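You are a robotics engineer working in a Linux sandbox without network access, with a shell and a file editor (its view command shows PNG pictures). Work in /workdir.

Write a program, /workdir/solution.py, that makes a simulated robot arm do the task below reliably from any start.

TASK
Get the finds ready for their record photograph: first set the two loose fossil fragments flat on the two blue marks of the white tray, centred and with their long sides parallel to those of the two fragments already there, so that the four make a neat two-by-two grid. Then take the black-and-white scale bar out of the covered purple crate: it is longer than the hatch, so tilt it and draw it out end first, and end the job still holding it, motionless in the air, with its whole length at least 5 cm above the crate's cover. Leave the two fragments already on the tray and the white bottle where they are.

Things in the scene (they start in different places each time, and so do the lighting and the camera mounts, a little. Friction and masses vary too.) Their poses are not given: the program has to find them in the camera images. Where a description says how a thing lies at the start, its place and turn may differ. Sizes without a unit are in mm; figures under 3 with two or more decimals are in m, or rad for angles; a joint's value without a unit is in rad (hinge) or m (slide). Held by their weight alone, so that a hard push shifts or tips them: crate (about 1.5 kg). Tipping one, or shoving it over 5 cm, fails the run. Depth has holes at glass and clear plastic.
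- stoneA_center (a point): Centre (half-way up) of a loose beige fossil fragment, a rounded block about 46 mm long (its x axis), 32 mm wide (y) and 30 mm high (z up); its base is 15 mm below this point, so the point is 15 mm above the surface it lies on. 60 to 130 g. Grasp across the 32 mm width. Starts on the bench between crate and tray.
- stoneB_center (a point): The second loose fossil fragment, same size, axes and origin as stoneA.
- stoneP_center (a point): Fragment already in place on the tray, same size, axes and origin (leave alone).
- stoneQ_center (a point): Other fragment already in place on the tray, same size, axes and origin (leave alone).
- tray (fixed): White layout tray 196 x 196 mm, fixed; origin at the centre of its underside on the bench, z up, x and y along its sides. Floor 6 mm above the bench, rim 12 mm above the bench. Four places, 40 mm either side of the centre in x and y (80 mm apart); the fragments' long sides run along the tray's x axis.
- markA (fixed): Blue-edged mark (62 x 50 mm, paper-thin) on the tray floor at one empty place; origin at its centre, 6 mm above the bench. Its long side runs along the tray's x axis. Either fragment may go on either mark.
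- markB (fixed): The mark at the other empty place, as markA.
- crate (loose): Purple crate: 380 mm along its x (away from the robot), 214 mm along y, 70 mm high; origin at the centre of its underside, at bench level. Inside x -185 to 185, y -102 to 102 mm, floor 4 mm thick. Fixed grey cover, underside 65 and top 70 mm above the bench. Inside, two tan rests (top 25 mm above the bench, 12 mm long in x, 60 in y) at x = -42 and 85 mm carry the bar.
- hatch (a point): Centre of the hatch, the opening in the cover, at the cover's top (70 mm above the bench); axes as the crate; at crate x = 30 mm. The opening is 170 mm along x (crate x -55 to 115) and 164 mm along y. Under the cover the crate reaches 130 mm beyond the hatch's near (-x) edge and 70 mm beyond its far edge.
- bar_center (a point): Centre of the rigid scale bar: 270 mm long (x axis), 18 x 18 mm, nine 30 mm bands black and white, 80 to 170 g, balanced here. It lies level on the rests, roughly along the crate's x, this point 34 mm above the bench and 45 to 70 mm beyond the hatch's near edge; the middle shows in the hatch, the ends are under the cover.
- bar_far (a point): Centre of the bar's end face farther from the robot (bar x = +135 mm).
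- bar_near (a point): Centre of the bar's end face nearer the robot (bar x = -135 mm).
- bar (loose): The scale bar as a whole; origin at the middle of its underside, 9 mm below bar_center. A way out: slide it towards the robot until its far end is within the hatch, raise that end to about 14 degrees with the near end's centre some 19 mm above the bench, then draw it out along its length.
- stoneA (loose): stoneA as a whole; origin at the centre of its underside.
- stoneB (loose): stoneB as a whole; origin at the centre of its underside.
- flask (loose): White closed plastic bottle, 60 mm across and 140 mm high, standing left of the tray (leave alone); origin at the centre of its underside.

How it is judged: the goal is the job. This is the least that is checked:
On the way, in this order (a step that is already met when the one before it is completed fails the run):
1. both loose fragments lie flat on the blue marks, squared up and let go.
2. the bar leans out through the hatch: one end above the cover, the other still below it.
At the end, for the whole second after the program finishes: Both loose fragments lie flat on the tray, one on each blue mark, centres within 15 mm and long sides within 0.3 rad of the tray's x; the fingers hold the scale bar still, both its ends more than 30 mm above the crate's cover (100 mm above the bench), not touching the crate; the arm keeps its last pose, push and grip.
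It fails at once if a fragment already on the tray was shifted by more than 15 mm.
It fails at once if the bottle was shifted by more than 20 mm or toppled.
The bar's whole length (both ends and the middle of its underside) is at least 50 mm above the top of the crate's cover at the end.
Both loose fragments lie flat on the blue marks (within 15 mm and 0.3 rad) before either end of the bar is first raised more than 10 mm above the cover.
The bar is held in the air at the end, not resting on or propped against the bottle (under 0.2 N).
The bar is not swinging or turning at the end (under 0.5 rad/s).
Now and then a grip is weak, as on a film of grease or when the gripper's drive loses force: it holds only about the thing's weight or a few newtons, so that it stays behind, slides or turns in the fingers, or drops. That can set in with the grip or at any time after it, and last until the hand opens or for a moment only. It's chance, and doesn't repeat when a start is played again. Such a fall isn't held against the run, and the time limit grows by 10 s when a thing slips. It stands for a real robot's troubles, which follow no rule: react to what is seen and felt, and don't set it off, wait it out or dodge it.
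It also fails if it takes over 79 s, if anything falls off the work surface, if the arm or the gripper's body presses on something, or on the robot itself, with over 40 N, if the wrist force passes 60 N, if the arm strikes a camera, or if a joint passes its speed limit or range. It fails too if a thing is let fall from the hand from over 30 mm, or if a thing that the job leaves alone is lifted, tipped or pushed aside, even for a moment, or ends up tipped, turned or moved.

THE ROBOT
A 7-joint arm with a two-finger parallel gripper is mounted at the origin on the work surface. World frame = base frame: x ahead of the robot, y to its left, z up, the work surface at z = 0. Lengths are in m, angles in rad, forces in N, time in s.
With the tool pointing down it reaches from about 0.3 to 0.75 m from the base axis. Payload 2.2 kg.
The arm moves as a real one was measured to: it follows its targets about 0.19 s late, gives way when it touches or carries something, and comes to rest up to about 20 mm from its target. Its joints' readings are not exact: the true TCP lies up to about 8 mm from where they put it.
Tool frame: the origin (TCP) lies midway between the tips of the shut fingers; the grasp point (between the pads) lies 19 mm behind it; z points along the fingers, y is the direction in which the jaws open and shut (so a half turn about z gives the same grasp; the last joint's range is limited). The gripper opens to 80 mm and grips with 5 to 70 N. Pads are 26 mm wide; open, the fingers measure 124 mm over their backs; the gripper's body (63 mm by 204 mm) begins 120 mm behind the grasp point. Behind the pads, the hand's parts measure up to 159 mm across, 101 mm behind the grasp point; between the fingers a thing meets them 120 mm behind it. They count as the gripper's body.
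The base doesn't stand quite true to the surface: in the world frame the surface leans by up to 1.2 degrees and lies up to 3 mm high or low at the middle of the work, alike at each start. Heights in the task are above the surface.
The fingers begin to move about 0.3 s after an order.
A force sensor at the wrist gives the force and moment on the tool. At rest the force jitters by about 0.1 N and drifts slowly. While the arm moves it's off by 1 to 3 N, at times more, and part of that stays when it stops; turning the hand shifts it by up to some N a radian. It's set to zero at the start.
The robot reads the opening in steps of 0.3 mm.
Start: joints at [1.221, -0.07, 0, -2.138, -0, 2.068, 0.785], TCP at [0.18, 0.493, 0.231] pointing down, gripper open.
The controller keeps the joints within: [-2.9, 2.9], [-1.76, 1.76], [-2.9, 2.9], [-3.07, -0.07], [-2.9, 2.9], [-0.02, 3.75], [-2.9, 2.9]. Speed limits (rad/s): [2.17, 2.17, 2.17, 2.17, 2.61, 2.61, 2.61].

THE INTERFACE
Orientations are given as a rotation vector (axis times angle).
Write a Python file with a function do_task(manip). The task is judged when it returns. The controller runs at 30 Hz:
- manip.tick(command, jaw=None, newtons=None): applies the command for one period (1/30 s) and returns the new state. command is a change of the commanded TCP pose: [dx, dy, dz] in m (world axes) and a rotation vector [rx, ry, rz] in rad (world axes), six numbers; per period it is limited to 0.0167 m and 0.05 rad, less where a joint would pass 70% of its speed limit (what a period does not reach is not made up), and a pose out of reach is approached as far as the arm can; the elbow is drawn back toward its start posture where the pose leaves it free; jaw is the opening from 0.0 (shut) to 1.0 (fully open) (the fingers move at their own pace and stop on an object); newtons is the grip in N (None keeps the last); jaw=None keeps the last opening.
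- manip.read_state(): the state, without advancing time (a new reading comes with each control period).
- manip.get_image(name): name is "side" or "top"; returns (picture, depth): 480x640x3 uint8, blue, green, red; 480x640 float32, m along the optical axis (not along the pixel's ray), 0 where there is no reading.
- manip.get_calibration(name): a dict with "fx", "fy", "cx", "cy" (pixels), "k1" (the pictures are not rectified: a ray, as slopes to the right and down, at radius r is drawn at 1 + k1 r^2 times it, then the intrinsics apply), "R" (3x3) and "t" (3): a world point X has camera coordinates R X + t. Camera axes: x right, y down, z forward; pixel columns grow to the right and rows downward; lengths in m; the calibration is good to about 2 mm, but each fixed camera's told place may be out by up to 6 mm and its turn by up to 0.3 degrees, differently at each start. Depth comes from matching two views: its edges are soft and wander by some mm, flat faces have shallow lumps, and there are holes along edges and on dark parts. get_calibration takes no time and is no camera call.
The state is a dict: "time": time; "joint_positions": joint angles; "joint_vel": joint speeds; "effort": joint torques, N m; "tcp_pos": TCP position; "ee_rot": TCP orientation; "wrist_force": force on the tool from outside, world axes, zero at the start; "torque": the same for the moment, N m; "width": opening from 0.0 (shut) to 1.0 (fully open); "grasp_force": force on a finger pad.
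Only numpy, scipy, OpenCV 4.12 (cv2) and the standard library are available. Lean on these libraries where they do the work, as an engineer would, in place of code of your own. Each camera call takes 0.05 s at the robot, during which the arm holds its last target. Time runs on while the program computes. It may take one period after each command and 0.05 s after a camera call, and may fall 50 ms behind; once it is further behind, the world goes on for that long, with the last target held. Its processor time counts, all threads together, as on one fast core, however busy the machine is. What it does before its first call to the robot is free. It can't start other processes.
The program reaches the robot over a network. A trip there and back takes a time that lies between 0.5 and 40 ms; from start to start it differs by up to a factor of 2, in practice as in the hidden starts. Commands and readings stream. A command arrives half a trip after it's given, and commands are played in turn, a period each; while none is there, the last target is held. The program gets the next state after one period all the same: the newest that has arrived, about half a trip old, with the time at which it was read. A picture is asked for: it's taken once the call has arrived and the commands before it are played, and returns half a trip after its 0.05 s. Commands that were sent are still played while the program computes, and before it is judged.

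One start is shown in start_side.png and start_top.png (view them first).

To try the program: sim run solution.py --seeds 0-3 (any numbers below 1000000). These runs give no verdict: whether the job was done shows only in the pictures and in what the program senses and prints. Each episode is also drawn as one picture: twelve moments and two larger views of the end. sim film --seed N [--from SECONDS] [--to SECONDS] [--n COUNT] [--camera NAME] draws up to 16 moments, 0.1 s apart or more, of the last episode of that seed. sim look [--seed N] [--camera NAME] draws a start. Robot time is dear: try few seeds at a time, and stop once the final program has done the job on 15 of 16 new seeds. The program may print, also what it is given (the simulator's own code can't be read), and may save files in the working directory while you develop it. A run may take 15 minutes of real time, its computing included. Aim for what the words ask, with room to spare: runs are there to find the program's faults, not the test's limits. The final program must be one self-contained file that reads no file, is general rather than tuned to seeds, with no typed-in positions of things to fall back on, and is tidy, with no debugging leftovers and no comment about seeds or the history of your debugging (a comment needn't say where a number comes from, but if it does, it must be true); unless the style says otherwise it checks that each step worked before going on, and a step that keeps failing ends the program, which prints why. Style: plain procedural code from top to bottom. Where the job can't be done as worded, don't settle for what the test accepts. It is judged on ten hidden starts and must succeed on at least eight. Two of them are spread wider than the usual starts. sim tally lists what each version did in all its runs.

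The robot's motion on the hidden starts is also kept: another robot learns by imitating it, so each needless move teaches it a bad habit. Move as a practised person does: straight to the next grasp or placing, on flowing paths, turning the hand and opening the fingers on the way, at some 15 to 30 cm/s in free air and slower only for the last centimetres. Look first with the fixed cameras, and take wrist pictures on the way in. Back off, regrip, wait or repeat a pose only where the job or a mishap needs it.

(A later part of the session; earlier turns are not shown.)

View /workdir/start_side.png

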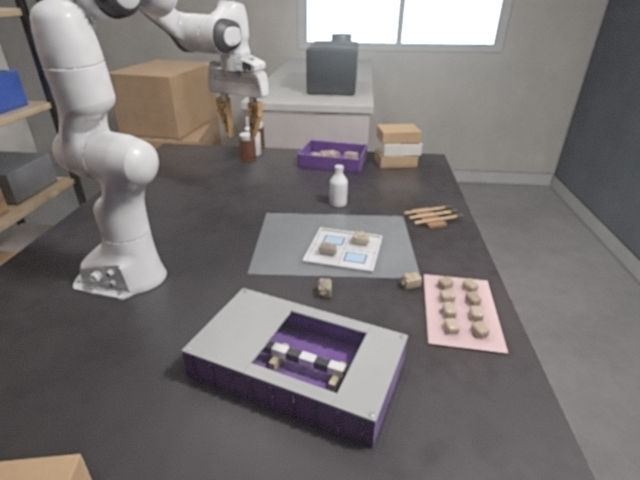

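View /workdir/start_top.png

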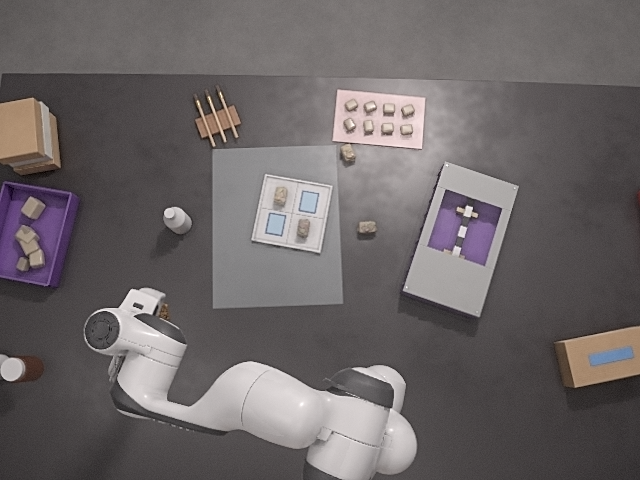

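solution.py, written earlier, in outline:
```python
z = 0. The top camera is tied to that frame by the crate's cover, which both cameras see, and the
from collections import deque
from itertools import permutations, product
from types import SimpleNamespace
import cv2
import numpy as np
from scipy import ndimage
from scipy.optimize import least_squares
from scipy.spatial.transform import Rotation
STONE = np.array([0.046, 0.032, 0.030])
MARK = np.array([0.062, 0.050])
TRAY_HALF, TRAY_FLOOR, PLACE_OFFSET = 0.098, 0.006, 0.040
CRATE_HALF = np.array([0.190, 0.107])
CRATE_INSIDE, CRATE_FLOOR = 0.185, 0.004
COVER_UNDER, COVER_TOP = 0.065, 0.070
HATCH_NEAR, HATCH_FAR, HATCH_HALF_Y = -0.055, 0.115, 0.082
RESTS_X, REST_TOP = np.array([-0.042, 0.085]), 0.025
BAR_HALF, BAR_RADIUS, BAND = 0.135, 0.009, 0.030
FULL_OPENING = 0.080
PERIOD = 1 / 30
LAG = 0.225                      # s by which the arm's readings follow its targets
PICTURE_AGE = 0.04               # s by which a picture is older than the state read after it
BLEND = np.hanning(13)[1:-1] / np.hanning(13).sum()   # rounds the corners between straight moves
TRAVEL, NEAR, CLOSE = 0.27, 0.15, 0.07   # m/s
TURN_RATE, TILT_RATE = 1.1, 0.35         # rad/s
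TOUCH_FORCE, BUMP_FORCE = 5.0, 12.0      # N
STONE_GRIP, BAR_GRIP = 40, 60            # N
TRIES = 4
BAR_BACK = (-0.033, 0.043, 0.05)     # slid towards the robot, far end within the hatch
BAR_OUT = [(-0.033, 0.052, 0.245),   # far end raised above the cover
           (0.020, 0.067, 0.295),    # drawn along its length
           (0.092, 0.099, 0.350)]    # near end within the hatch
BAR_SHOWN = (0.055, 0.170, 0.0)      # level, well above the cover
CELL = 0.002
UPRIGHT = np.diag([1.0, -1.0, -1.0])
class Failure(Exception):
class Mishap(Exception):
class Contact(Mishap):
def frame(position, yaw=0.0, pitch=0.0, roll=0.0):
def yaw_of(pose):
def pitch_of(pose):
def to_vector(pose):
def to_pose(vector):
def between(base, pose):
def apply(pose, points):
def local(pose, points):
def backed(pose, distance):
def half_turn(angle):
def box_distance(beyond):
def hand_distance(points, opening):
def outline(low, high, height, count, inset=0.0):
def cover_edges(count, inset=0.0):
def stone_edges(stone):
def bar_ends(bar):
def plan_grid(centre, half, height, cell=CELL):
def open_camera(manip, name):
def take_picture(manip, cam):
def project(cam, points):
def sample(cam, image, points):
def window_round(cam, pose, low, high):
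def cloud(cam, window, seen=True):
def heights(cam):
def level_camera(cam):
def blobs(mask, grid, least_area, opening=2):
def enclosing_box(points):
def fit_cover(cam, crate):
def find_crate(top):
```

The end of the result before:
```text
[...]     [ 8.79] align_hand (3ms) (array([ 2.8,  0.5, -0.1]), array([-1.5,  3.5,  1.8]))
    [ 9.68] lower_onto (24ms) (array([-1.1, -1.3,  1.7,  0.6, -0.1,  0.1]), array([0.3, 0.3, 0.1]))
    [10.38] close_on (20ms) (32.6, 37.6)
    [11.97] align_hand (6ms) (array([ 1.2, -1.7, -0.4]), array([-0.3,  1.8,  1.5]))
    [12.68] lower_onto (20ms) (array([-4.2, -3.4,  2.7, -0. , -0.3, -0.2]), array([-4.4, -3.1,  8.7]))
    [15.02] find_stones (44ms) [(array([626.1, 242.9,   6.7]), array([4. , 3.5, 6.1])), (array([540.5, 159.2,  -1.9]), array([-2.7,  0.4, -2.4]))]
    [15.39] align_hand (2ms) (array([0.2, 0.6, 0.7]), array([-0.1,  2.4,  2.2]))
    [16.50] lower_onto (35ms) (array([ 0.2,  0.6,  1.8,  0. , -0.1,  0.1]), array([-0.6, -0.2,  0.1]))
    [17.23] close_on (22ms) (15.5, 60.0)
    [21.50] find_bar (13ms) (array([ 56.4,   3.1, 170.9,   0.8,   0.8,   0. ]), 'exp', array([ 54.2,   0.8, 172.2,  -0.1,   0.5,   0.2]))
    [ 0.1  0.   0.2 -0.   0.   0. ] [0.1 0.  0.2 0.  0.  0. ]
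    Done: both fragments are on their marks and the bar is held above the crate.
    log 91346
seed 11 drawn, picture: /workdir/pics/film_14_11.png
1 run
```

View /workdir/pics/film_14_11.png

```bash
cd /workdir/dev; cat > show.py <<'E'
import sys,pickle;sys.path.insert(0,'/workdir')
from solution import *
np.set_printoptions(precision=1,suppress=True,linewidth=220)
L=pickle.load(open('/workdir/data/run_%s.pkl'%sys.argv[1],'rb'));a,b,k=float(sys.argv[2]),float(sys.argv[3]),int(sys.argv[4])
T=L['ticks'];H=[np.r_[t['st']['time'],t['target']] for t in T];S=np.r_[1e3,1e3,1e3,57.3,57.3,57.3]
ref=L['scene']['crate'] if len(sys.argv)>5 else np.eye(4)
for i,t in enumerate(T):
    s=t['st']
    if a<=s['time']<=b and i%k==0:
        p=frame(s['tcp_pos']);p[:3,:3]=Rotation.from_rotvec(s['ee_rot']).as_matrix()@UPRIGHT
        v=np.linalg.norm(s['tcp_pos']-T[i-1]['st']['tcp_pos'])/max(1e-3,s['time']-T[i-1]['st']['time'])
        print('%.2f'%s['time'],to_vector(between(ref,t['to_bench']@p))*S,'v%3.0f'%(v*1e3),'err',((to_vector(p)-recalled(H,s['time']-LAG))*S),'F',s['wrist_force'],'M',s['torque']*100,'w%.1f g%.0f'%(s['width']*80,s['grasp_force']))
E
python3 show.py 91346 0 22 3
```

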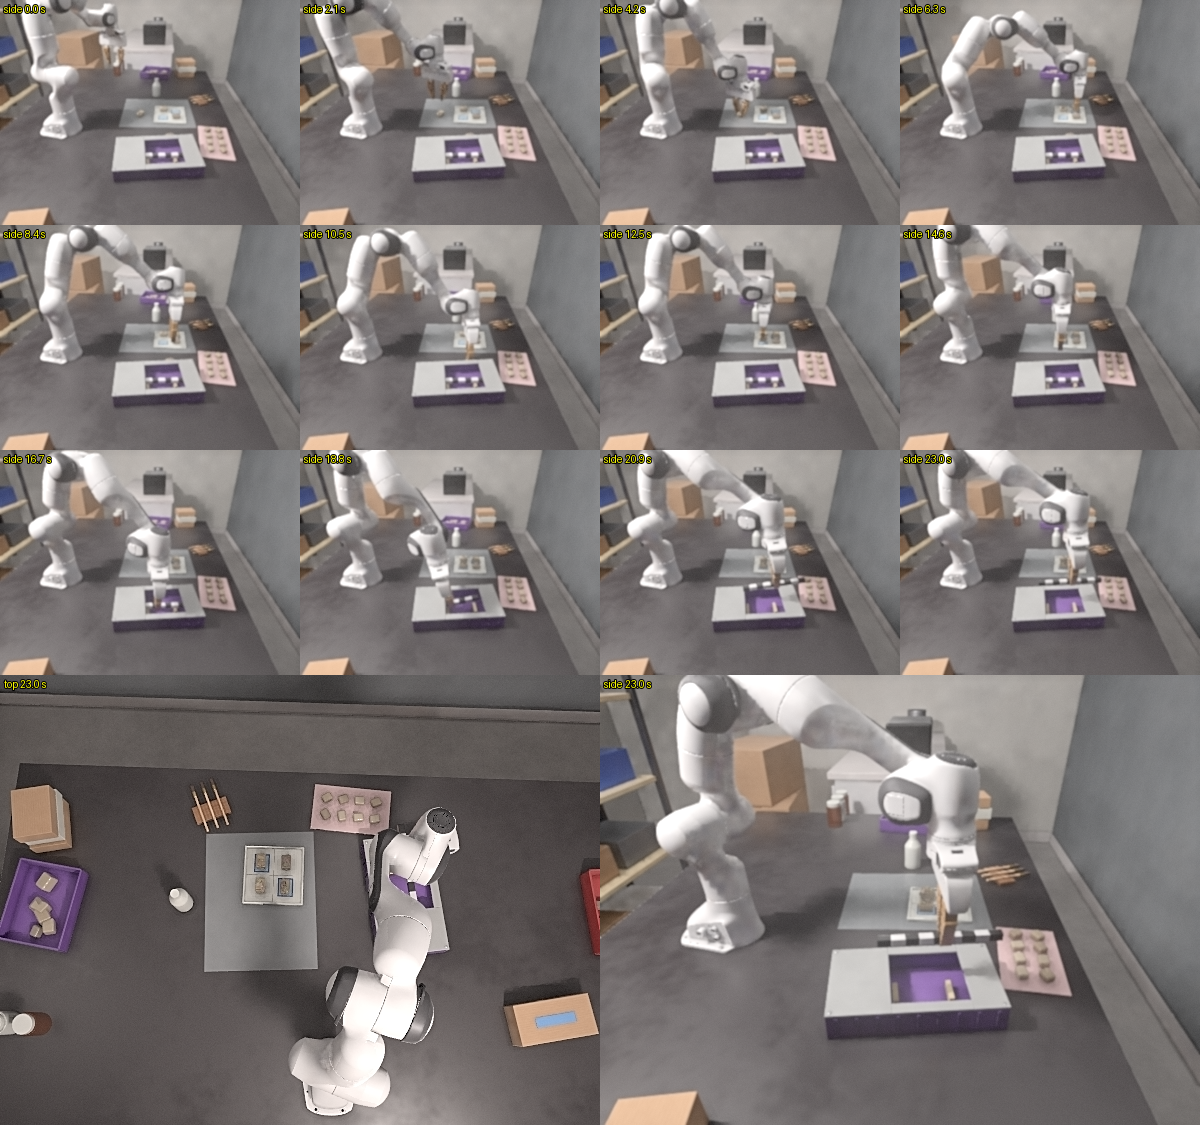

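```text
0.33 [173.3 490.2 239.6  70.    0.4   0.1] v815247 err [-0.1  0.1  0.   0.   0.  -0. ] F [ 0.2 -0.   0.1] M [-0.3 -0.1 -0.4] w80.1 g0
0.43 [173.3 490.2 239.6  70.    0.4   0.1] v  0 err [-0.1  0.1  0.   0.  -0.   0. ] F [ 0.1 -0.  -0. ] M [ 0.4 -0.3  0.2] w80.1 g0
0.53 [173.4 490.1 239.6  70.    0.4   0.1] v  3 err [-0.  0. -0. -0. -0.  0.] F [-0.3  0.1  0.2] M [ 3.   2.6 -0.6] w80.1 g0
0.63 [174.6 488.  237.8  69.8   0.2   0.1] v 52 err [-0.1 -0.4 -1.  -0.2 -0.2  0. ] F [-0.7  1.   0.3] M [11.   9.2  1.3] w79.9 g0
0.73 [180.4 480.8 231.7  69.1  -0.3   0.2] v143 err [-0.9  1.8 -2.9 -0.7 -0.6  0.1] F [-1.7  0.5 -0.1] M [15.9 13.9  0.6] w73.0 g0
0.83 [193.1 467.3 222.3  68.6  -0.5   0.3] v237 err [-0.8  6.2 -4.2 -0.9 -0.9  0.2] F [-0.  -0.4  0.6] M [16.5  9.3  0.3] w63.5 g0
0.93 [210.5 447.9 212.7  68.3  -0.6   0.3] v293 err [ 2.2  7.2 -4.6 -0.8 -0.9  0.2] F [ 0.3 -0.7 -0.3] M [10.3 -0.4  0.3] w58.7 g0
1.03 [228.3 425.  204.6  68.   -0.5   0.3] v301 err [ 5.5  4.7 -3.3 -0.7 -0.8  0.2] F [-0.2  0.4  0.3] M [ 4.7 -6.3  0.3] w58.1 g0
1.13 [243.3 400.9 197.8  67.7  -0.2   0.3] v287 err [ 6.   1.1 -0.8 -0.6 -0.5  0.2] F [-0.3  0.7 -2.3] M [ 0.6 -5.6 -0.3] w58.1 g0
1.23 [255.7 377.3 190.6  67.5   0.    0.2] v272 err [ 4.  -2.   1.3 -0.4 -0.2  0.2] F [-1.2  1.2 -0.3] M [-2.  -2.  -0.2] w58.1 g0
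1.33 [267.2 354.8 181.9  67.3   0.3   0.2] v265 err [ 1.  -4.   2.  -0.3  0.1  0.2] F [-0.6 -0.4  0.1] M [-2.5  2.5  0.5] w58.1 g0
1.43 [279.5 333.6 171.8  67.1   0.4   0.2] v265 err [-1.2 -4.7  1.2 -0.1  0.2  0.2] F [ 0.5 -2.6 -1.1] M [-2.5  3.8  1. ] w58.1 g0
1.53 [293.  313.4 161.3  66.8   0.4   0.2] v265 err [-2.1 -4.4 -0.  -0.1  0.3  0.2] F [ 0.2 -0.4 -0.7] M [ 0.3  1.9 -0.5] w58.1 g0
1.63 [307.1 293.3 152.3  66.5   0.5   0.2] v259 err [-2.6 -4.1  0.4 -0.   0.4  0.2] F [-0.1  0.5 -0.4] M [-0.7  2.5  0.8] w58.1 g0
1.73 [321.5 273.3 144.9  66.1   0.7   0.2] v257 err [-2.6 -3.6  2.2 -0.   0.6  0.2] F [0.4 0.5 0.6] M [-1.8  2.9  0.2] w58.1 g0
1.83 [336.2 253.7 137.3  65.7   0.8   0.2] v257 err [-2.4 -2.7  3.9 -0.   0.7  0.2] F [ 0.8 -0.8  0.4] M [-2.8  2.1  0.1] w58.1 g0
1.93 [350.8 234.4 128.6  65.3   0.8   0.2] v258 err [-2.3 -1.5  4.5 -0.1  0.8  0.2] F [ 0.3 -0.3 -0.6] M [-3.1  2.6  0.1] w58.1 g0
2.03 [365.1 215.2 118.5  65.    0.7   0.1] v262 err [-2.5 -0.2  3.7 -0.   0.7  0.1] F [1.1 0.1 0.1] M [-0.4 -0.5  0.1] w58.1 g0
2.13 [378.  196.6 107.2  64.7   0.4  -0.1] v245 err [-3.5  1.   1.8  0.1  0.4 -0.1] F [ 1.4 -1.2  0.7] M [-8.9 -4.8  0.2] w58.1 g0
2.23 [387.5 182.4  94.9  64.7   0.1  -0.5] v191 err [-4.   0.9  0.6  0.3  0.1 -0.5] F [ 0.4 -1.4 -0.1] M [-16.4  -6.9  -0.6] w58.1 g0
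2.41 [395.1 176.6  71.9  64.6  -0.2  -0.5] v136 err [-1.6 -0.7  2.3  0.3 -0.2 -0.5] F [ 1.1 -1.8  0.6] M [ 2.  -2.  -0.1] w58.1 g0
2.51 [395.2 176.1  60.3  64.6  -0.4  -0.3] v106 err [-1.5 -1.1  3.9  0.3 -0.4 -0.3] F [-0.3 -0.4  0.6] M [-0.7  3.1  0.4] w58.1 g0
2.61 [395.7 177.9  50.   64.5  -0.2  -0.2] v107 err [-0.9  0.7 -0.9  0.3 -0.2 -0.2] F [-0.3  0.2  0.9] M [2.1 1.9 0.7] w58.1 g0
2.71 [396.1 179.1  38.9  64.5  -0.1  -0.2] v113 err [-0.1  2.2  1.5  0.2 -0.1 -0.2] F [-0.2 -0.1 -0. ] M [ 5.5  1.5 -0.3] w58.1 g0
2.81 [395.8 178.1  28.4  64.5  -0.2  -0.1] v100 err [ 0.2  1.6  1.   0.2 -0.2 -0.1] F [ 1.7 -1.2  0.1] M [2.6 2.8 1.4] w58.1 g0
2.91 [395.7 176.5  19.8  64.4  -0.3  -0.1] v 82 err [ 0.4  0.3 -0.3  0.2 -0.3 -0.1] F [-0.2 -0.2  0.3] M [1.  2.3 0.2] w58.1 g0
3.01 [395.8 175.6  12.9  64.4  -0.3  -0.1] v 63 err [ 0.5 -0.6 -0.5  0.1 -0.3 -0.1] F [ 0.3  0.1 -0.1] M [ 0.5  1.9 -0.9] w58.1 g0
3.11 [395.7 175.1   8.2  64.4  -0.3  -0.1] v 38 err [ 0.4 -1.1 -0.5  0.1 -0.3 -0.1] F [-0.  -0.4  0.1] M [1.5 0.9 0.3] w58.1 g0
3.21 [395.6 175.3   6.2  64.4  -0.3  -0.1] v 12 err [ 0.4 -0.9 -0.9  0.1 -0.3 -0.1] F [-0.8 -1.2  2.6] M [-29.7  10.3  -1.7] w58.1 g1
3.31 [395.8 175.4   6.1  64.3  -0.2  -0. ] v  1 err [ 0.5 -0.8 -0.9  0.  -0.2 -0. ] F [-1.3 -1.   3.9] M [-29.   32.9  -3.3] w58.1 g2
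3.41 [395.8 175.4   6.   64.3  -0.2   0. ] v  1 err [ 0.5 -0.8 -1.  -0.  -0.2  0. ] F [-1.5 -1.2  5.1] M [-39.7  35.1  -4.5] w58.1 g2
3.51 [396.9 175.4   6.2  64.2   0.   -0.1] v 24 err [ 1.6 -0.8 -0.8 -0.1  0.  -0.1] F [ 0.7 -1.9  3.5] M [-37.  -35.2  -1.2] w54.1 g1
3.61 [397.7 175.4   6.3  64.1   0.2  -0.1] v  3 err [ 2.5 -0.8 -0.7 -0.2  0.2 -0.1] F [ 0.6 -1.1  1.6] M [-13.8 -21.6   0.3] w44.9 g1
3.71 [397.3 176.1   6.2  64.1   0.2  -0.1] v 10 err [ 2.1 -0.1 -0.8 -0.1  0.2 -0.1] F [ 0.5 -0.4  2.3] M [-16.4 -23.8   0.5] w34.9 g1
3.81 [397.2 176.6   6.1  64.2   0.2  -0. ] v  1 err [ 1.9  0.4 -0.9 -0.1  0.2 -0. ] F [ 0.  -0.9  5.3] M [-28.9   4.4   0.5] w29.8 g41
3.91 [397.2 176.6   6.2  64.1   0.3   0. ] v  0 err [ 1.9  0.4 -0.9 -0.1  0.3  0. ] F [ 0.3 -0.9  4.9] M [-34.8  -7.2  -0.5] w29.8 g40
4.01 [397.2 176.7   6.2  64.1   0.3   0.1] v  0 err [ 1.9  0.4 -0.8 -0.2  0.3  0.1] F [ 0.6 -1.   4.6] M [-37.8 -13.9  -0. ] w29.8 g40
4.11 [397.3 176.7   6.3  64.1   0.3   0.1] v  2 err [ 2.   0.4 -0.9 -0.2  0.3  0.1] F [ 0.5 -1.   1.9] M [-25.2 -13.   -1.6] w29.8 g40
4.21 [397.7 176.7   6.8  64.5   0.3  -0.1] v 13 err [ 2.4  0.5 -3.1  0.3  0.3 -0.1] F [-0.4 -0.6 -1.8] M [-2.7  3.3 -0.5] w29.8 g40
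4.31 [397.6 177.3  10.6  65.2   0.2  -0.2] v 56 err [ 2.3  1.  -8.9  1.   0.2 -0.2] F [ 0.1 -0.1 -3.2] M [0.3 0.5 0.4] w29.8 g40
4.41 [396.4 177.9  20.5  65.6   0.1   0. ] v122 err [  1.    1.6 -13.7   1.3   0.1   0.1] F [ 0.1 -0.4 -1.9] M [0.7 3.9 0.1] w29.8 g40
4.51 [396.7 179.   35.9  64.9   0.2   0.2] v169 err [  1.2   2.6 -13.6   0.7   0.2   0.2] F [-1.4 -0.1 -0.9] M [-1.4  9.2  0.8] w29.8 g40
4.61 [401.9 180.9  52.9  62.5   0.7   0.2] v182 err [ 2.4  3.4 -9.5 -0.6  0.7  0.2] F [-2.3 -0.1 -1. ] M [-2.3 16.7  1.9] w29.8 g40
4.71 [413.4 183.3  66.8  58.3   1.2   0.1] v183 err [-0.1  2.  -2.3 -0.9  1.2  0.1] F [-1.3 -0.6 -0.9] M [-1.2  5.8  0.7] w29.8 g40
4.81 [428.6 185.7  77.4  53.1   1.3   0. ] v194 err [-6.4 -1.4  6.4 -0.1  1.3  0. ] F [-1.7  0.2 -0.5] M [-3.7 17.1  1.1] w29.8 g40
4.91 [448.3 189.   84.9  47.2   1.1  -0.1] v224 err [-9.3 -4.4 12.6  0.5  1.1 -0.1] F [-1.2 -0.3 -1.3] M [-1.8 13.1  0.3] w29.8 g40
5.01 [471.4 193.2  86.6  41.2   0.7  -0.5] v241 err [-8.9 -6.6 13.2  0.8  0.7 -0.5] F [-0.3 -2.5 -0.3] M [-2.1  6.9  0.8] w29.8 g40
5.11 [494.8 199.4  82.7  34.9   0.4  -0.6] v248 err [-8.2 -6.8  8.1  0.9  0.4 -0.6] F [-1.9  0.6  0.8] M [ 1.2  3.7 -0.8] w29.8 g40
5.21 [517.6 207.2  76.1  28.6   0.   -0.4] v251 err [-8.1 -5.3  0.3  0.9  0.  -0.4] F [-0.7  1.4 -2.2] M [ 5.4  2.5 -0.1] w29.8 g40
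5.31 [540.2 215.4  70.8  22.2  -0.2  -0.2] v244 err [-8.2 -3.5 -6.2  1.  -0.2 -0.2] F [-0.6 -0.1 -1.3] M [ 7.1  0.  -0.4] w29.8 g40
5.41 [562.8 223.2  69.6  15.9  -0.3  -0.1] v239 err [-8.2 -2.  -8.7  1.  -0.3 -0.1] F [-0.6 -0.6 -1.7] M [11.   0.7 -0. ] w29.8 g40
5.51 [585.  229.9  72.2  10.   -0.2  -0. ] v227 err [-8.6 -1.6 -7.2  1.4 -0.2 -0. ] F [ 1.5  1.1 -1.4] M [11.7 -6.8 -1.2] w29.8 g40
5.61 [603.4 234.5  74.5   5.6   0.    0. ] v168 err [-8.8 -2.1 -3.9  2.3  0.   0. ] F [-0.1  0.6  0.4] M [ 14.3 -15.8  -1.8] w29.8 g40
5.71 [614.6 236.2  71.6   3.3   0.2  -0.1] v101 err [-6.2 -2.8 -0.7  2.4  0.2 -0.1] F [-0.3 -0.7 -0.5] M [ 11.8 -11.5  -0.4] w29.8 g40
5.89 [620.4 237.1  51.2   1.5  -0.4  -0.6] v101 err [-1.8 -4.2  1.2  0.9 -0.4 -0.6] F [ 0.2 -0.3 -1.2] M [ 8.3 -1.7 -1.2] w29.8 g40
5.99 [619.6 237.2  42.2   1.   -0.9  -0.7] v 89 err [-2.7 -4.1 -1.6  0.4 -0.9 -0.7] F [ 0.  -0.  -1.4] M [ 9.3 -4.1  0.4] w29.8 g40
6.09 [618.2 238.3  33.9   0.8  -1.2  -0.7] v 81 err [-4.  -2.9 -3.9  0.2 -1.2 -0.7] F [-0.9 -0.1 -0.5] M [ 9.8  2.  -0.1] w29.8 g40
6.19 [619.4 239.9  27.    0.7  -1.   -0.5] v 67 err [-2.8 -0.6 -2.5  0.2 -1.  -0.5] F [-0.5  0.5 -0.7] M [12.3  1.   0.1] w29.8 g40
6.29 [621.7 240.8  21.6   0.7  -0.6  -0.2] v 57 err [-0.4  1.2 -1.4  0.1 -0.6 -0.2] F [-0.5  0.  -1.2] M [10.8 -1.9  1.2] w29.8 g40
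6.39 [623.4 240.7  16.9   0.6  -0.3  -0. ] v 46 err [ 1.4  1.4  0.1  0.  -0.3 -0. ] F [-0.4 -0.  -1.4] M [ 9.2 -1.3  0.5] w29.8 g40
6.49 [624.1 240.3  13.5   0.5  -0.3   0.1] v 29 err [ 2.   0.9  0.5 -0.1 -0.3  0.1] F [-1.   0.1 -1.8] M [ 6.4 -0.6  0.4] w29.8 g40
6.59 [624.2 240.2  11.9   0.4  -0.3   0.2] v 10 err [ 2.1  0.9 -0.1 -0.1 -0.3  0.2] F [-0.2  0.3 -1. ] M [ 5.4 -0.4  0. ] w29.8 g40
6.69 [624.2 241.   11.7   0.4  -0.3   0.4] v 10 err [ 2.1  1.7 -0.4 -0.2 -0.3  0.4] F [-0.4  0.1 -1.2] M [5.3 1.5 0.4] w29.8 g40
6.79 [624.  242.1  11.6   0.4  -0.3   0.5] v 11 err [ 1.9  2.8 -0.5 -0.2 -0.3  0.5] F [-0.2 -0.  -1.4] M [5.5 0.1 0.1] w29.8 g40
6.89 [623.6 243.   11.4   0.3  -0.4   0.6] v  8 err [ 1.5  3.6 -0.6 -0.2 -0.4  0.6] F [-0.   0.3 -0.9] M [7.7 1.2 0.3] w31.5 g4
6.99 [623.9 243.1  11.4   0.3  -0.3   0.7] v  4 err [ 1.8  3.8 -0.6 -0.3 -0.3  0.7] F [-0.   0.3  0.1] M [6.9 1.6 0.3] w39.8 g0
7.09 [624.2 242.8  11.3   0.3  -0.3   0.7] v  5 err [ 2.1  3.4 -0.7 -0.3 -0.3  0.7] F [-0.3  0.4  0.6] M [8.7 1.6 0.9] w45.2 g0
7.19 [624.5 242.4  11.2   0.3  -0.3   0.6] v  6 err [ 2.4  3.  -0.8 -0.2 -0.3  0.6] F [-0.8  0.4  0.7] M [12.6  3.7  0.4] w45.8 g0
7.29 [624.8 241.8  11.6   0.4  -0.2   0.4] v 12 err [ 2.7  2.5 -1.1 -0.2 -0.2  0.4] F [-0.4 -0.1 -0.1] M [ 6.   4.3 -0.4] w46.1 g0
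7.39 [626.8 241.7  15.6   0.4   0.2   0.3] v 68 err [ 4.7  2.4 -2.9 -0.1  0.2  0.3] F [-0.5  0.4 -1.9] M [3.3 8.2 0.5] w46.1 g0
7.49 [630.3 242.8  26.8   0.5   0.9   0.4] v139 err [ 8.2  3.4 -6.3 -0.1  0.9  0.4] F [-1.   0.7 -0.9] M [8.8 0.5 0.1] w46.1 g0
7.59 [630.5 242.9  44.3   0.5   1.    0.4] v191 err [ 8.4  3.5 -7.5 -0.   1.   0.4] F [-0.7  0.5 -1. ] M [12.7  2.9  0.4] w46.1 g0
7.69 [628.8 238.8  64.1   0.7   0.8   0.1] v205 err [ 7.1  1.8 -5.2  0.1  0.8  0.2] F [-0.4  2.1  2.1] M [24.   1.6  0.7] w46.1 g0
7.79 [626.1 226.2  79.5   0.9   0.6  -0.7] v206 err [ 6.4  1.5 -0.9 -0.1  0.6  0.1] F [1.2 1.5 2.3] M [27.8  1.2  0.8] w52.9 g0
7.89 [622.  204.5  86.9   0.7   0.5  -2. ] v250 err [ 6.2  3.   2.5 -0.9  0.5  0.1] F [-1.8  0.3  0.9] M [24.8  2.8 -0.2] w57.2 g0
7.99 [616.3 177.2  88.2   0.7   0.2  -3.7] v292 err [ 4.8  2.2  2.  -1.6  0.2 -0.1] F [0.  1.4 1.4] M [23.3  1.5 -0.9] w57.8 g0
8.09 [608.3 147.8  86.9   1.3  -0.6  -5.4] v307 err [ 1.2 -0.6 -1.  -1.6 -0.5 -0.3] F [-1.5  0.6  0.6] M [26.2  0.4 -1.3] w58.1 g0
8.19 [600.8 118.8  86.3   2.3  -1.2  -7. ] v292 err [-2.  -3.  -3.3 -1.3 -1.2 -0.4] F [-0.2 -0.5 -0.7] M [29.8  4.  -1.7] w58.1 g0
8.29 [596.1  91.   87.9   3.4  -1.1  -8.4] v278 err [-2.2 -4.2 -3.4 -0.9 -1.1 -0.3] F [ 1.1 -0.9 -0.1] M [36.1  3.5 -0.4] w58.1 g0
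8.39 [592.7  63.7  91.5   4.4  -0.7  -9.7] v276 err [-1.3 -4.7 -1.5 -0.6 -0.7 -0.2] F [-0.7 -0.1  0.6] M [40.5  2.5  0.4] w58.1 g0
8.49 [588.6  36.6  95.7   5.3  -0.3 -11.1] v277 err [-1.  -5.2  0.9 -0.4 -0.3 -0.1] F [ 0.7 -0.5 -0.3] M [44.8  4.  -0.2] w58.1 g0
8.59 [583.5  10.2  98.8   6.   -0.2 -12.5] v264 err [-1.7 -5.   2.4 -0.4 -0.1  0. ] F [-1.2 -0.7  0.3] M [43.3  7.6 -0. ] w58.1 g0
8.69 [578.3 -12.2  98.6   6.6  -0.  -13.5] v209 err [-3.  -2.8  1.9 -0.5 -0.   0.4] F [ 0.  -0.   1.6] M [35.4 10.7 -1. ] w58.1 g0
8.79 [574.2 -26.6  92.7   6.9   0.1 -14. ] v142 err [-5.  -1.   1.6 -0.5  0.1  0.7] F [-0.2 -1.8  1.6] M [35.6  8.7 -0.7] w58.1 g0
8.97 [571.9 -34.1  73.4   7.6   0.  -14.2] v109 err [-10.4   1.    6.9   0.1   0.    0.7] F [-1.  -0.7 -0.7] M [51.7 14.6 -0.9] w58.1 g0
9.07 [571.9 -34.   64.1   7.9  -0.1 -14.3] v 92 err [-10.6   3.3   6.    0.4  -0.1   0.6] F [-0.7  0.   0.7] M [56.7  9.8 -0.2] w58.1 g0
9.18 [573.1 -34.6  53.5   8.2  -0.1 -14.3] v115 err [-9.5  5.   3.6  0.7 -0.1  0.6] F [-0.3 -0.   1.2] M [60.1  8.9  0.4] w58.1 g0
9.28 [573.8 -37.8  41.3   8.3  -0.1 -14.4] v128 err [-8.2  5.1  3.4  0.8 -0.1  0.5] F [-0.7  0.2  0.1] M [59.4 10.7 -0. ] w58.1 g0
9.38 [574.4 -42.6  31.    8.2  -0.3 -14.5] v106 err [-6.6  2.7  1.5  0.7 -0.3  0.4] F [-0.9  0.6 -0.9] M [56.  12.9 -0.8] w58.1 g0
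9.47 [576.5 -47.   23.3   8.   -0.3 -14.6] v 83 err [-4.5  0.1  0.6  0.5 -0.3  0.3] F [-0.   0.2 -1. ] M [54.5  9.7 -1.1] w58.1 g0
9.57 [578.8 -49.9  17.7   8.   -0.2 -14.7] v 58 err [-2.4 -1.2  1.   0.5 -0.2  0.2] F [-0.3 -0.7 -0. ] M [54.4  8.   0.4] w58.1 g0
9.68 [580.3 -50.8  14.3   8.1  -0.2 -14.8] v 30 err [-1.  -1.1  1.1  0.6 -0.2  0.1] F [0.3 0.3 0.1] M [56.3  7.9 -0.5] w58.1 g0
9.78 [581.3 -50.8  13.    8.1  -0.2 -14.9] v 10 err [-0.1 -0.9  0.7  0.6 -0.2  0. ] F [-0.3  0.5  0.3] M [57.7  8.9  0.5] w58.1 g0
9.88 [581.6 -50.9  12.9   8.1  -0.2 -14.9] v  3 err [ 0.3 -1.   0.6  0.6 -0.2  0. ] F [-0.4  0.6  0.7] M [58.3 10.7  0.9] w58.1 g0
9.97 [581.8 -51.   13.    8.1  -0.1 -14.9] v  2 err [ 0.5 -1.1  0.8  0.6 -0.2 -0. ] F [-0.6  0.4  0.6] M [59.4  9.5  1.1] w58.1 g0
10.07 [581.9 -51.   13.1   8.1  -0.1 -14.9] v  1 err [ 0.5 -1.1  0.8  0.6 -0.1 -0. ] F [-0.8  0.4  0.6] M [57.7 10.2  0.3] w54.1 g0
10.18 [581.9 -51.1  13.1   8.1  -0.1 -15. ] v  1 err [ 0.6 -1.2  0.8  0.6 -0.1 -0.1] F [-0.6  0.3  0.9] M [57.6 10.2  0.4] w44.9 g0
10.28 [581.9 -51.1  13.1   8.1  -0.1 -15. ] v  0 err [ 0.6 -1.2  0.8  0.6 -0.1 -0.1] F [-0.3  0.5  0.7] M [71.6  8.6  1. ] w34.9 g3
10.38 [582.2 -51.   13.2   8.1  -0.1 -15. ] v  0 err [ 0.8 -1.1  1.   0.6 -0.1 -0.1] F [-0.4  0.6  0.4] M [62.5 14.4 -1.2] w32.6 g38
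10.47 [582.2 -51.   13.2   8.1  -0.1 -15. ] v  0 err [ 0.8 -1.1  0.9  0.6 -0.1 -0.1] F [-0.7  0.6  0.8] M [59.  22.7 -2. ] w32.6 g38
10.57 [582.2 -51.   13.2   8.   -0.1 -15. ] v  0 err [ 0.8 -1.1  0.9  0.6 -0.1 -0.1] F [-0.9  0.5  1.5] M [51.1 29.6 -2.2] w32.6 g38
10.68 [582.5 -50.8  13.3   7.9  -0.  -15. ] v  7 err [ 1.1 -1.   0.6  0.5 -0.  -0.1] F [-0.3  0.2 -0.1] M [60.1 14.9 -1.1] w32.6 g38
10.78 [584.1 -49.1  14.4   7.9   0.2 -15. ] v 39 err [ 2.9 -0.6 -3.   0.4  0.2 -0.1] F [-1.1 -0.4 -1.9] M [63.5 16.4 -2.2] w32.6 g38
10.88 [587.2 -45.6  19.5   8.    0.6 -14.9] v 84 err [ 6.4 -0.1 -9.2  0.5  0.6  0. ] F [-0.7  0.2 -1.8] M [67.5 10.9  0.2] w32.6 g38
10.97 [588.3 -41.8  30.8   7.9   0.6 -14.8] v138 err [  8.   -0.3 -12.7   0.4   0.6   0.1] F [ 1.   0.6 -2.3] M [64.5 11.4  1.7] w32.6 g38
11.07 [587.3 -37.2  46.5   7.8   0.5 -14.7] v173 err [  7.7  -0.3 -11.6   0.3   0.5   0.1] F [-0.4 -1.2 -0.3] M [53.7 12.5  0.2] w32.6 g38
11.18 [585.4 -27.7  62.    7.3   0.5 -14.3] v192 err [ 7.6 -1.7 -7.   0.1  0.5 -0.1] F [-1.  -0.2  0.1] M [38.6  8.8  0.4] w32.6 g38
11.28 [582.1  -9.1  72.9   6.5   0.6 -12.9] v236 err [ 8.3 -3.9 -1.1  0.1  0.6 -0.2] F [ 0.8 -1.2 -0.3] M [40.8  4.8  0.9] w32.6 g38
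11.38 [576.8  16.1  78.6   5.7   0.6 -10.9] v277 err [ 7.8 -4.6  2.5  0.2  0.6 -0.3] F [-0.7 -0.3  0.9] M [40.5  4.1  1.8] w32.6 g38
11.47 [569.7  44.2  80.1   4.8   0.4  -8.8] v295 err [ 5.7 -2.8  2.   0.3  0.4 -0.2] F [-0.6  1.4 -0.7] M [40.1  5.1  0.9] w32.6 g38
11.57 [562.1  72.5  79.2   3.9   0.2  -6.7] v290 err [ 2.9 -0.8 -0.8  0.3  0.2 -0.1] F [-0.2  0.2 -1.6] M [37.   4.8  0.8] w32.6 g38
11.68 [554.8  99.5  78.2   3.   -0.   -4.7] v275 err [ 0.5 -0.1 -3.7  0.3 -0.  -0.2] F [ 0.6 -0.6 -2. ] M [29.8  6.4  0.9] w32.6 g38
11.78 [548.8 124.4  79.    2.   -0.2  -2.9] v242 err [-0.6 -1.4 -4.7  0.3 -0.2 -0.4] F [ 0.9  1.4 -0.4] M [30.5  4.8 -0.3] w32.6 g38
11.88 [544.1 143.   80.    1.4  -0.3  -1.7] v161 err [-1.2 -4.4 -3.3  0.4 -0.3 -0.8] F [-0.4  0.9  0.3] M [35.4  3.5  0.3] w32.6 g38
11.97 [539.9 151.5  78.6   1.1  -0.6  -1.1] v 71 err [-3.5 -5.9  1.2  0.5 -0.6 -1. ] F [-0.5  2.1 -0.4] M [29.   2.7  0.2] w32.6 g38
12.15 [537.2 151.8  69.7   0.6  -0.6  -0.6] v 66 err [-7.2 -5.2 10.7  0.  -0.6 -0.6] F [-0.4  0.3  0.2] M [10.7  1.4  0.5] w32.6 g38
12.25 [537.1 152.3  62.6   0.5  -0.4  -0.4] v 78 err [-7.2 -4.7 10.7 -0.1 -0.4 -0.4] F [-0.2 -0.2 -0.2] M [ 5.4  3.8 -0.5] w32.6 g38
12.35 [538.8 153.   52.9   0.5  -0.2  -0.3] v110 err [-5.4 -4.1  7.2 -0.1 -0.2 -0.3] F [-0.2 -0.3  0.7] M [ 9.7 -0.4  0. ] w32.6 g38
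12.45 [540.  153.6  40.4   0.5  -0.1  -0.3] v129 err [-3.8 -4.2  4.2 -0.1 -0.1 -0.3] F [-0.7  0.3 -0.3] M [ 9.1 -1.4  0.1] w32.6 g38
12.55 [539.5 154.   28.7   0.5  -0.2  -0.3] v109 err [-3.8 -4.7  0.2 -0.1 -0.2 -0.3] F [-1.3 -0.7 -0.4] M [ 7.4  1.  -0.4] w32.6 g38
12.65 [538.9 154.7  20.3   0.5  -0.3  -0.3] v 70 err [-4.2 -4.1 -1.6 -0.1 -0.3 -0.3] F [-4.6  1.8 11.2] M [ 57.5 113.1  -3.2] w32.3 g38
12.75 [540.2 156.1  20.4   0.5  -0.1  -0.1] v 21 err [-2.9 -2.7  2.3 -0.  -0.1 -0.1] F [ 0.   0.1 -0.6] M [ 9.3 -1.2 -0.3] w32.3 g38
12.85 [540.5 156.7  20.4   0.5  -0.1  -0.1] v  0 err [-2.6 -2.1  3.2 -0.  -0.1 -0.1] F [-0.2  0.2 -0.4] M [ 7.2 -0.8  0.6] w32.3 g38
12.95 [540.5 156.7  20.4   0.5  -0.1  -0.1] v  0 err [1.5 1.3 0.5 0.  0.2 0.1] F [-0.2  0.  -0.6] M [5.7 1.2 0.7] w32.3 g38
13.05 [540.5 156.7  20.4   0.5  -0.1  -0.1] v  0 err [1.5 1.3 0.5 0.  0.2 0.1] F [-0.1 -0.5  1.2] M [-13.3   7.3  -0.3] w34.1 g6
13.15 [540.5 156.7  20.4   0.5  -0.1  -0.1] v  0 err [1.5 1.3 0.5 0.  0.2 0.1] F [0.1 0.3 0.7] M [ 6.9 -1.9 -0.4] w42.4 g0
13.25 [540.5 156.7  20.4   0.5  -0.1  -0.1] v  0 err [1.5 1.3 0.5 0.  0.2 0.1] F [-0.8  0.5  0.2] M [9.5 3.3 0.7] w45.5 g0
13.35 [540.5 156.7  20.4   0.5  -0.1  -0.1] v  0 err [1.5 1.3 0.4 0.  0.2 0.1] F [-0.5  0.4 -0.1] M [9.8 6.  0.8] w46.1 g0
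13.45 [540.8 156.8  20.9   0.5  -0.   -0.1] v 14 err [ 1.8  1.4 -0.9  0.   0.3  0.1] F [-0.2  0.7 -0.7] M [8.  7.  0.1] w46.1 g0
13.55 [542.3 157.2  26.1   0.5   0.2  -0. ] v 78 err [ 3.2  1.7 -5.4  0.   0.5  0.2] F [-1.1 -0.6 -0.9] M [ 8.8  3.2 -0.4] w46.1 g0
13.65 [543.3 157.3  39.7   0.5   0.1  -0. ] v166 err [  4.1   1.7 -10.    0.    0.4   0.2] F [-0.4 -0.9 -0.8] M [9.1 2.4 0.2] w46.1 g0
13.75 [543.9 156.4  59.9   0.4   0.1  -0. ] v213 err [  4.7   1.6 -10.2  -0.1   0.4   0.2] F [-0.9  1.1  0.6] M [22.5 -0.4  1.2] w46.1 g0
13.85 [544.5 148.9  79.7  -0.2   0.2  -0.1] v214 err [ 5.5  2.4 -5.8 -0.9  0.5  0.2] F [0.1 2.4 1.7] M [33.7  5.7 -1.7] w44.4 g0
13.95 [545.4 130.6  93.3  -0.4   0.3  -0.1] v246 err [ 7.3  4.7  0.5 -1.4  0.6  0. ] F [0.7 1.7 0.4] M [28.   0.4 -1.2] w44.1 g0
14.05 [544.5 103.   99.5   0.1   0.1  -0.3] v301 err [ 7.4  3.8  3.5 -1.4  0.4 -0.1] F [-1.7  1.6  2.6] M [19.4 -0.6 -0.4] w44.1 g0
14.15 [541.7  71.3 100.7   0.8  -0.1  -0.5] v324 err [ 5.6 -0.9  1.8 -1.1  0.1 -0.3] F [-1.1 -0.1 -0.7] M [ 9.7 -1.  -0. ] w44.1 g0
14.25 [537.1  39.8  99.9   1.5  -0.5  -0.6] v313 err [ 2.1 -5.3 -1.9 -0.8 -0.3 -0.5] F [-0.2  0.4 -0.1] M [ 7.   2.5 -0.8] w44.1 g0
14.35 [533.3  10.4 100.4   2.2  -0.7  -0.7] v288 err [-0.6 -7.6 -4.3 -0.5 -0.6 -0.5] F [-1.5  1.  -1.6] M [ 6.7  3.9 -0.6] w44.1 g0
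14.45 [531.6 -16.7 103.7   2.9  -0.6  -0.6] v271 err [-1.3 -7.7 -4.  -0.4 -0.4 -0.4] F [-0.5  1.2 -0.1] M [ 9.8  2.5 -0. ] w44.1 g0
14.55 [530.6 -43.1 109.1   3.4  -0.3  -0.4] v270 err [-1.2 -7.  -1.5 -0.2 -0.1 -0.3] F [-0.4 -1.5  0.3] M [10.8 -1.6 -0.1] w44.1 g0
14.65 [528.  -69.5 114.3   3.9  -0.1  -0.3] v271 err [-2.7 -6.3  0.8 -0.2  0.1 -0.2] F [0.  0.8 0.7] M [ 9.1 -0.1 -0.2] w44.1 g0
14.75 [524.1 -95.9 118.    4.4  -0.   -0.2] v269 err [-5.6 -5.6  1.5 -0.1  0.1 -0.1] F [-0.8  1.7 -0.5] M [ 9.2  5.1 -0.1] w44.1 g0
14.85 [ 520.6 -122.1  121.3    4.9   -0.    -0.1] v264 err [-7.9 -4.7  1.9 -0.1  0.1 -0.1] F [-0.6  2.9 -0.1] M [7.4 2.7 0.1] w44.1 g0
14.95 [ 518.3 -147.7  126.2    5.3    0.1   -0. ] v262 err [-9.2 -3.3  3.9 -0.1  0.1  0. ] F [1.  0.5 1.3] M [ 8.8  8.1 -0.1] w44.1 g0
15.19 [ 519.7 -202.1  131.6    6.1    0.4   -0. ] v214 err [-5.4  1.8  6.1 -0.3  0.4 -0. ] F [-1.7 -1.2  0.6] M [-17.7   5.3  -1.4] w44.1 g0
15.29 [ 520.5 -210.3  127.2    6.2    0.1   -0. ] v 68 err [-4.3  0.7  6.  -0.3  0.1 -0. ] F [-0.5 -1.   0.6] M [-7.7  5.3 -0.8] w44.1 g0
15.39 [ 520.1 -210.8  120.4    6.5   -0.4    0.2] v 84 err [-4.7  1.4  1.1 -0.1 -0.4  0.2] F [-0.6  0.7  0.4] M [ 2.9 -2.8  0.2] w44.1 g0
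15.57 [ 519.5 -208.9  100.6    6.8   -1.3    0.6] v124 err [-5.5  5.   2.7  0.2 -1.3  0.6] F [-0.6  0.4 -0.5] M [ 5.2 -3.1  1.1] w44.1 g0
15.67 [ 521.5 -210.1   90.     6.8   -1.2    0.4] v107 err [-3.5  3.8  2.2  0.2 -1.2  0.4] F [-0.3  0.9  1. ] M [8.2 0.7 0.6] w44.1 g0
15.77 [ 525.2 -212.8   79.4    6.7   -0.7    0.2] v119 err [ 0.2  1.2  0.9  0.1 -0.7  0.2] F [-0.1 -0.9  1.2] M [ 5.5 -1.3 -0.2] w44.1 g0
15.87 [ 526.8 -215.4   67.6    6.6   -0.4    0.1] v121 err [ 1.9 -1.   2.5  0.1 -0.4  0.1] F [-0.  -0.9  0.5] M [ 4.  -1.5  0.6] w44.1 g0
15.97 [ 526.  -216.7   56.8    6.6   -0.4    0.1] v102 err [ 1.2 -2.   1.2  0.  -0.4  0.1] F [ 0.5 -0.6 -0.3] M [3.8 2.3 0.9] w44.1 g0
16.07 [ 525.  -216.4   48.     6.6   -0.4    0.1] v 82 err [ 0.2 -1.7 -0.3  0.  -0.4  0.1] F [0.1 0.  0.5] M [ 4.1  4.6 -0.3] w44.1 g0
16.17 [ 524.7 -215.2   40.8    6.6   -0.3    0.1] v 68 err [-0.1 -0.5 -0.4  0.  -0.3  0.1] F [0.1 0.  0.3] M [ 6.7  4.6 -0. ] w44.1 g0
16.27 [ 524.9 -214.1   34.7    6.6   -0.2    0.1] v 59 err [ 0.2  0.7  0.5  0.1 -0.2  0.1] F [ 0.2 -0.7 -0.4] M [8.1 4.2 0.3] w44.1 g0
16.37 [ 525.  -213.7   29.5    6.6   -0.1    0.1] v 49 err [ 0.3  1.1  1.7  0.1 -0.1  0.1] F [0.4 0.3 0.2] M [8.6 3.2 0.4] w44.1 g0
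16.47 [ 524.9 -213.9   25.6    6.6   -0.1    0.1] v 33 err [ 0.2  0.8  1.7  0.  -0.1  0.1] F [-1.1  0.4 -0. ] M [ 6.2  4.  -0.4] w44.1 g0
16.57 [ 524.8 -214.5   23.6    6.5   -0.1    0.1] v 16 err [ 0.   0.3  0.6 -0.  -0.1  0.1] F [-0.2 -0.1  0. ] M [6.  4.1 0.1] w44.1 g0
16.67 [ 524.9 -214.8   22.9    6.4    0.     0.2] v  3 err [ 0.1 -0.  -0.1 -0.1  0.   0.2] F [-0.4  0.1  0.2] M [5.5 4.1 0.4] w44.1 g0
16.77 [ 525.1 -214.5   22.8    6.4    0.1    0.2] v  5 err [ 0.3  0.2 -0.2 -0.1  0.1  0.2] F [-0.5  0.1  0.4] M [ 5.8  5.2 -0.2] w44.1 g0
16.87 [ 525.3 -214.    22.8    6.4    0.1    0.3] v  7 err [ 0.6  0.8 -0.3 -0.1  0.1  0.3] F [-0.2  0.4  0.5] M [6.1 4.  1. ] w42.4 g0
16.97 [ 525.5 -213.4   22.7    6.5    0.2    0.4] v  5 err [ 0.8  1.3 -0.4 -0.1  0.2  0.4] F [-0.2  0.2  0.3] M [ 6.   4.4 -0. ] w34.1 g0
17.07 [ 525.7 -213.2   22.6    6.5    0.2    0.4] v  2 err [ 0.9  1.6 -0.4 -0.1  0.2  0.4] F [-0.4  0.   0.2] M [ 5.7  4.8 -0.1] w24.3 g0
17.17 [ 525.8 -213.3   22.6    6.4    0.2    0.5] v  1 err [ 1.   1.4 -0.5 -0.2  0.2  0.5] F [-0.2 -0.3  1.2] M [16.1  8.3 -1.4] w15.5 g60
17.27 [ 525.8 -213.3   22.5    6.4    0.3    0.5] v  1 err [ 1.   1.4 -0.5 -0.2  0.3  0.5] F [-1.2 -0.1  3.5] M [ 9.7 33.2  1.5] w15.5 g60
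17.37 [ 525.9 -213.3   22.5    6.3    0.3    0.6] v  1 err [ 1.1  1.4 -0.5 -0.2  0.3  0.6] F [-1.6  0.   3.9] M [ 6.1 35.9  2.9] w15.5 g60
17.47 [ 525.9 -213.3   22.5    6.4    0.3    0.6] v  0 err [ 1.1  1.4 -0.5 -0.2  0.3  0.6] F [-1.3 -0.1  3.3] M [11.7 31.5 -4. ] w15.5 g60
17.57 [ 526.  -213.4   22.6    6.5    0.3    0.5] v  2 err [ 1.2  1.3 -0.8 -0.   0.3  0.5] F [-0.2 -0.   2. ] M [ 7.8 15.  -3.1] w15.5 g60
17.67 [ 526.1 -213.5   22.6    6.8    0.3    0.4] v  2 err [ 1.   1.2 -2.5  0.2  0.2  0.4] F [ 0.1 -0.1  0. ] M [ 8.3  7.8 -1.7] w15.5 g60
17.77 [ 526.1 -214.    22.7    6.9    0.3    0.3] v  9 err [ 1.   0.7 -5.3  0.3  0.   0.3] F [ 0.2  0.2 -0.8] M [9.3 4.5 0.6] w15.5 g60
17.87 [ 526.  -216.    23.2    6.7    0.5    0.2] v 26 err [ 3.  -0.4 -7.  -0.1 -0.1  0.2] F [ 0.3 -0.4 -0.4] M [ 7.3 -0.8 -1.2] w15.5 g60
17.97 [ 523.4 -219.    24.4    6.8    1.     0.1] v 51 err [ 5.2 -1.8 -6.6 -0.4 -0.2  0.1] F [-0.2 -0.1 -1.1] M [ 6.   0.1 -0.3] w15.5 g60
18.07 [ 518.  -222.4   26.5    7.3    1.5   -0.1] v 74 err [ 5.2 -3.2 -4.8 -0.4 -0.3 -0.1] F [-0.  -0.2 -1.5] M [ 5.6  5.1 -0.6] w15.5 g60
18.17 [ 511.2 -225.5   29.2    8.     2.    -0.2] v 80 err [ 3.8 -4.3 -2.5 -0.1 -0.4 -0.2] F [-0.8 -0.7 -0.7] M [ 3.2 12.4 -0.4] w15.5 g60
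18.27 [ 505.5 -226.7   31.9    8.5    3.1   -0.3] v 54 err [ 2.5 -3.9 -0.4 -0.  -0.2 -0.3] F [-0.6 -0.1 -1.1] M [ 0.9 20.   0.5] w15.5 g60
18.37 [ 502.7 -225.2   34.3    8.6    4.8   -0. ] v 36 err [ 1.6 -1.7  0.5 -0.   0.1 -0. ] F [-0.4 -0.2 -1. ] M [ 2.5 26.2 -0.1] w15.5 g60
18.47 [ 501.6 -222.8   36.     8.7    6.7    0.3] v 29 err [0.5 0.7 0.4 0.1 0.1 0.3] F [-1.   0.1 -1.7] M [ 3.5 32.3  0.5] w15.5 g60
18.57 [ 501.4 -221.3   37.5    8.8    8.6    0.4] v 18 err [-0.   2.2 -0.2  0.1  0.1  0.4] F [-0.8  0.1 -0.7] M [ 2.5 38.4  0.6] w15.5 g60
18.67 [ 501.7 -220.9   39.     8.7   10.6    0.4] v 17 err [-0.   2.5 -0.8  0.   0.1  0.4] F [-0.4  0.3 -1.5] M [-0.  46.9  1. ] w15.5 g60
18.77 [ 502.3 -221.5   40.9    8.7   12.4    0.4] v 23 err [-0.1  1.8 -0.9  0.  -0.1  0.4] F [-1.4  0.1 -0.6] M [-1.9 57.   0.3] w15.5 g60
18.87 [ 503.9 -222.4   43.3    8.8   13.5    0.2] v 37 err [-1.3  0.5 -0.6  0.1 -0.4  0.2] F [-0.3 -0.5 -0.6] M [-6.2 66.6 -1.2] w15.5 g60
18.97 [ 507.9 -221.9   46.3    8.8   14.3   -0. ] v 53 err [-3.7  0.   0.1  0.1 -0.5 -0. ] F [-1.3 -0.2 -0.5] M [-7.8 63.3 -1.5] w15.5 g60
19.07 [ 513.  -219.1   49.     8.8   14.9   -0.1] v 73 err [-6.7  1.6  0.2  0.1 -0.3 -0.1] F [-0.4 -0.2 -1.5] M [-4.4 65.9 -1.9] w15.5 g60
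19.17 [ 519.8 -215.5   52.4    8.9   15.6   -0.1] v 89 err [-8.3  4.   1.2  0.2 -0.1 -0.1] F [-0.9  1.1 -0.6] M [ 3.5 71.   1.2] w15.5 g60
19.27 [ 528.  -213.9   57.6    9.1   16.3   -0.3] v103 err [-8.4  4.3  3.9  0.4  0.1 -0.3] F [-1.2  0.  -0.6] M [ 3.3 69.6  1.6] w15.5 g60
19.37 [ 537.4 -214.8   62.7    9.4   17.    -0.7] v107 err [-7.4  2.2  6.5  0.7  0.4 -0.7] F [-0.9 -0.3 -0.8] M [ 0.  70.6  0.5] w15.5 g60
19.47 [ 547.4 -216.6   66.     9.7   17.6   -1. ] v106 err [-6.  -0.9  7.   1.   0.5 -1. ] F [-1.2  0.  -1.1] M [-2.7 73.7 -0.8] w15.5 g60
19.57 [ 557.9 -217.8   67.3    9.9   18.1   -1.1] v108 err [-4.7 -3.6  4.6  1.2  0.6 -1.1] F [-0.9  0.  -1.4] M [-3.6 75.8 -0.9] w15.5 g60
19.67 [ 568.8 -217.5   67.9    9.7   18.6   -1. ] v109 err [-3.5 -4.8  0.8  1.1  0.6 -1. ] F [-0.5 -0.6 -1. ] M [-5.5 77.9 -1.4] w15.5 g60
19.77 [ 579.7 -215.1   69.2    9.3   18.9   -0.6] v114 err [-2.4 -4.  -2.3  0.6  0.6 -0.6] F [ 0.4 -0.4 -2. ] M [-7.1 80.8 -0.9] w15.5 g60
19.87 [ 590.7 -211.6   72.7    8.8   19.4   -0.1] v125 err [-1.1 -1.9 -3.3  0.2  0.6 -0.1] F [-1.2 -0.5 -2.4] M [-5.7 82.1 -0.2] w15.5 g60
19.97 [ 601.6 -208.1   78.4    8.6   19.8    0.2] v128 err [ 0.   0.1 -2.2 -0.   0.6  0.2] F [-1.6 -0.2 -1.8] M [-4.6 80.6 -0.6] w15.5 g60
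20.07 [ 611.7 -205.3   85.     8.7   20.1    0.2] v120 err [ 0.4  1.5 -0.   0.   0.5  0.2] F [-1.8 -0.7 -1.5] M [-6.3 79.8 -0.7] w15.5 g60
20.17 [ 619.7 -202.7   92.     8.8   20.     0.2] v103 err [-0.4  2.7  1.6  0.1  0.1  0.2] F [ 0.2  0.1 -2. ] M [-4.2 78.2 -0.5] w15.5 g60
20.27 [ 624.7 -201.5   99.7    8.9   19.     0.4] v 91 err [-0.3  3.2  0.   0.2 -0.2  0.4] F [-0.5  0.6 -0.4] M [-3.  77.7  0.9] w15.5 g60
20.37 [ 628.  -202.4  108.7    8.9   17.5    0.4] v 99 err [ 2.7  2.1 -4.5  0.2 -0.   0.4] F [ 0.5 -0.7 -0.8] M [-4.2 68.1  0.2] w15.5 g60
20.47 [ 629.1 -204.5  118.1    8.8   15.9    0.4] v 95 err [ 5.5  0.2 -7.8  0.1  0.3  0.4] F [ 0.2  0.2 -1. ] M [-6.2 55.7 -0.3] w15.5 g60
20.57 [ 626.2 -206.4  126.3    8.7   14.1    0.4] v 87 err [ 6.1 -1.1 -7.6  0.   0.4  0.4] F [ 0.7 -0.1 -1.1] M [-6.  50.1 -1.3] w15.5 g60
20.67 [ 620.3 -207.2  132.6    8.7   12.     0.4] v 87 err [ 5.1 -1.2 -5.6  0.   0.4  0.4] F [-0.3 -0.6 -1. ] M [-5.3 48.  -0.7] w15.5 g60
20.77 [ 613.6 -207.   138.1    8.7    9.9    0.4] v 86 err [ 3.4 -0.1 -3.8  0.   0.3  0.4] F [-0.7  0.1 -1.5] M [-2.3 42.5 -1. ] w15.5 g60
20.87 [ 607.3 -206.5  143.3    8.7    7.8    0.4] v 79 err [ 2.2  1.2 -2.2  0.   0.3  0.4] F [-0.9 -0.6 -1.1] M [ 1.7 34.6 -0.7] w15.5 g60
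20.97 [ 601.5 -206.6  147.9    8.7    5.8    0.4] v 74 err [ 1.4  1.9 -1.2  0.1  0.3  0.4] F [-0.6  0.5 -0.4] M [ 1.3 24.7 -0.1] w15.5 g60
21.07 [ 595.5 -207.2  152.5    8.7    3.9    0.3] v 75 err [ 0.5  2.  -0.3  0.1  0.4  0.3] F [-0.8 -0.4 -0.9] M [ 3.7 19.6  0.1] w15.5 g60
21.17 [ 590.8 -208.3  157.     8.7    2.3    0.3] v 59 err [0.4 1.7 0.9 0.  0.7 0.3] F [ 0.2 -0.9  0.2] M [ 4.2 15.1  0.4] w15.5 g60
21.27 [ 588.5 -209.3  160.3    8.6    1.5    0.2] v 33 err [ 0.8  1.1  2.2 -0.   1.   0.2] F [ 0.6 -0.1 -0.3] M [4.3 9.2 0.8] w15.5 g60
21.37 [ 587.2 -209.8  161.6    8.6    1.1    0.1] v 15 err [ 0.2  0.6  3.1 -0.1  0.8  0.1] F [-0.3 -0.3 -0.7] M [ 3.3  7.  -0.5] w15.5 g60
21.47 [ 586.3 -209.9  161.5    8.6    0.9    0.2] v  8 err [-0.7  0.6  2.9 -0.1  0.6  0.2] F [ 0.1 -0.1 -1. ] M [3.7 8.5 0.2] w15.5 g60
```

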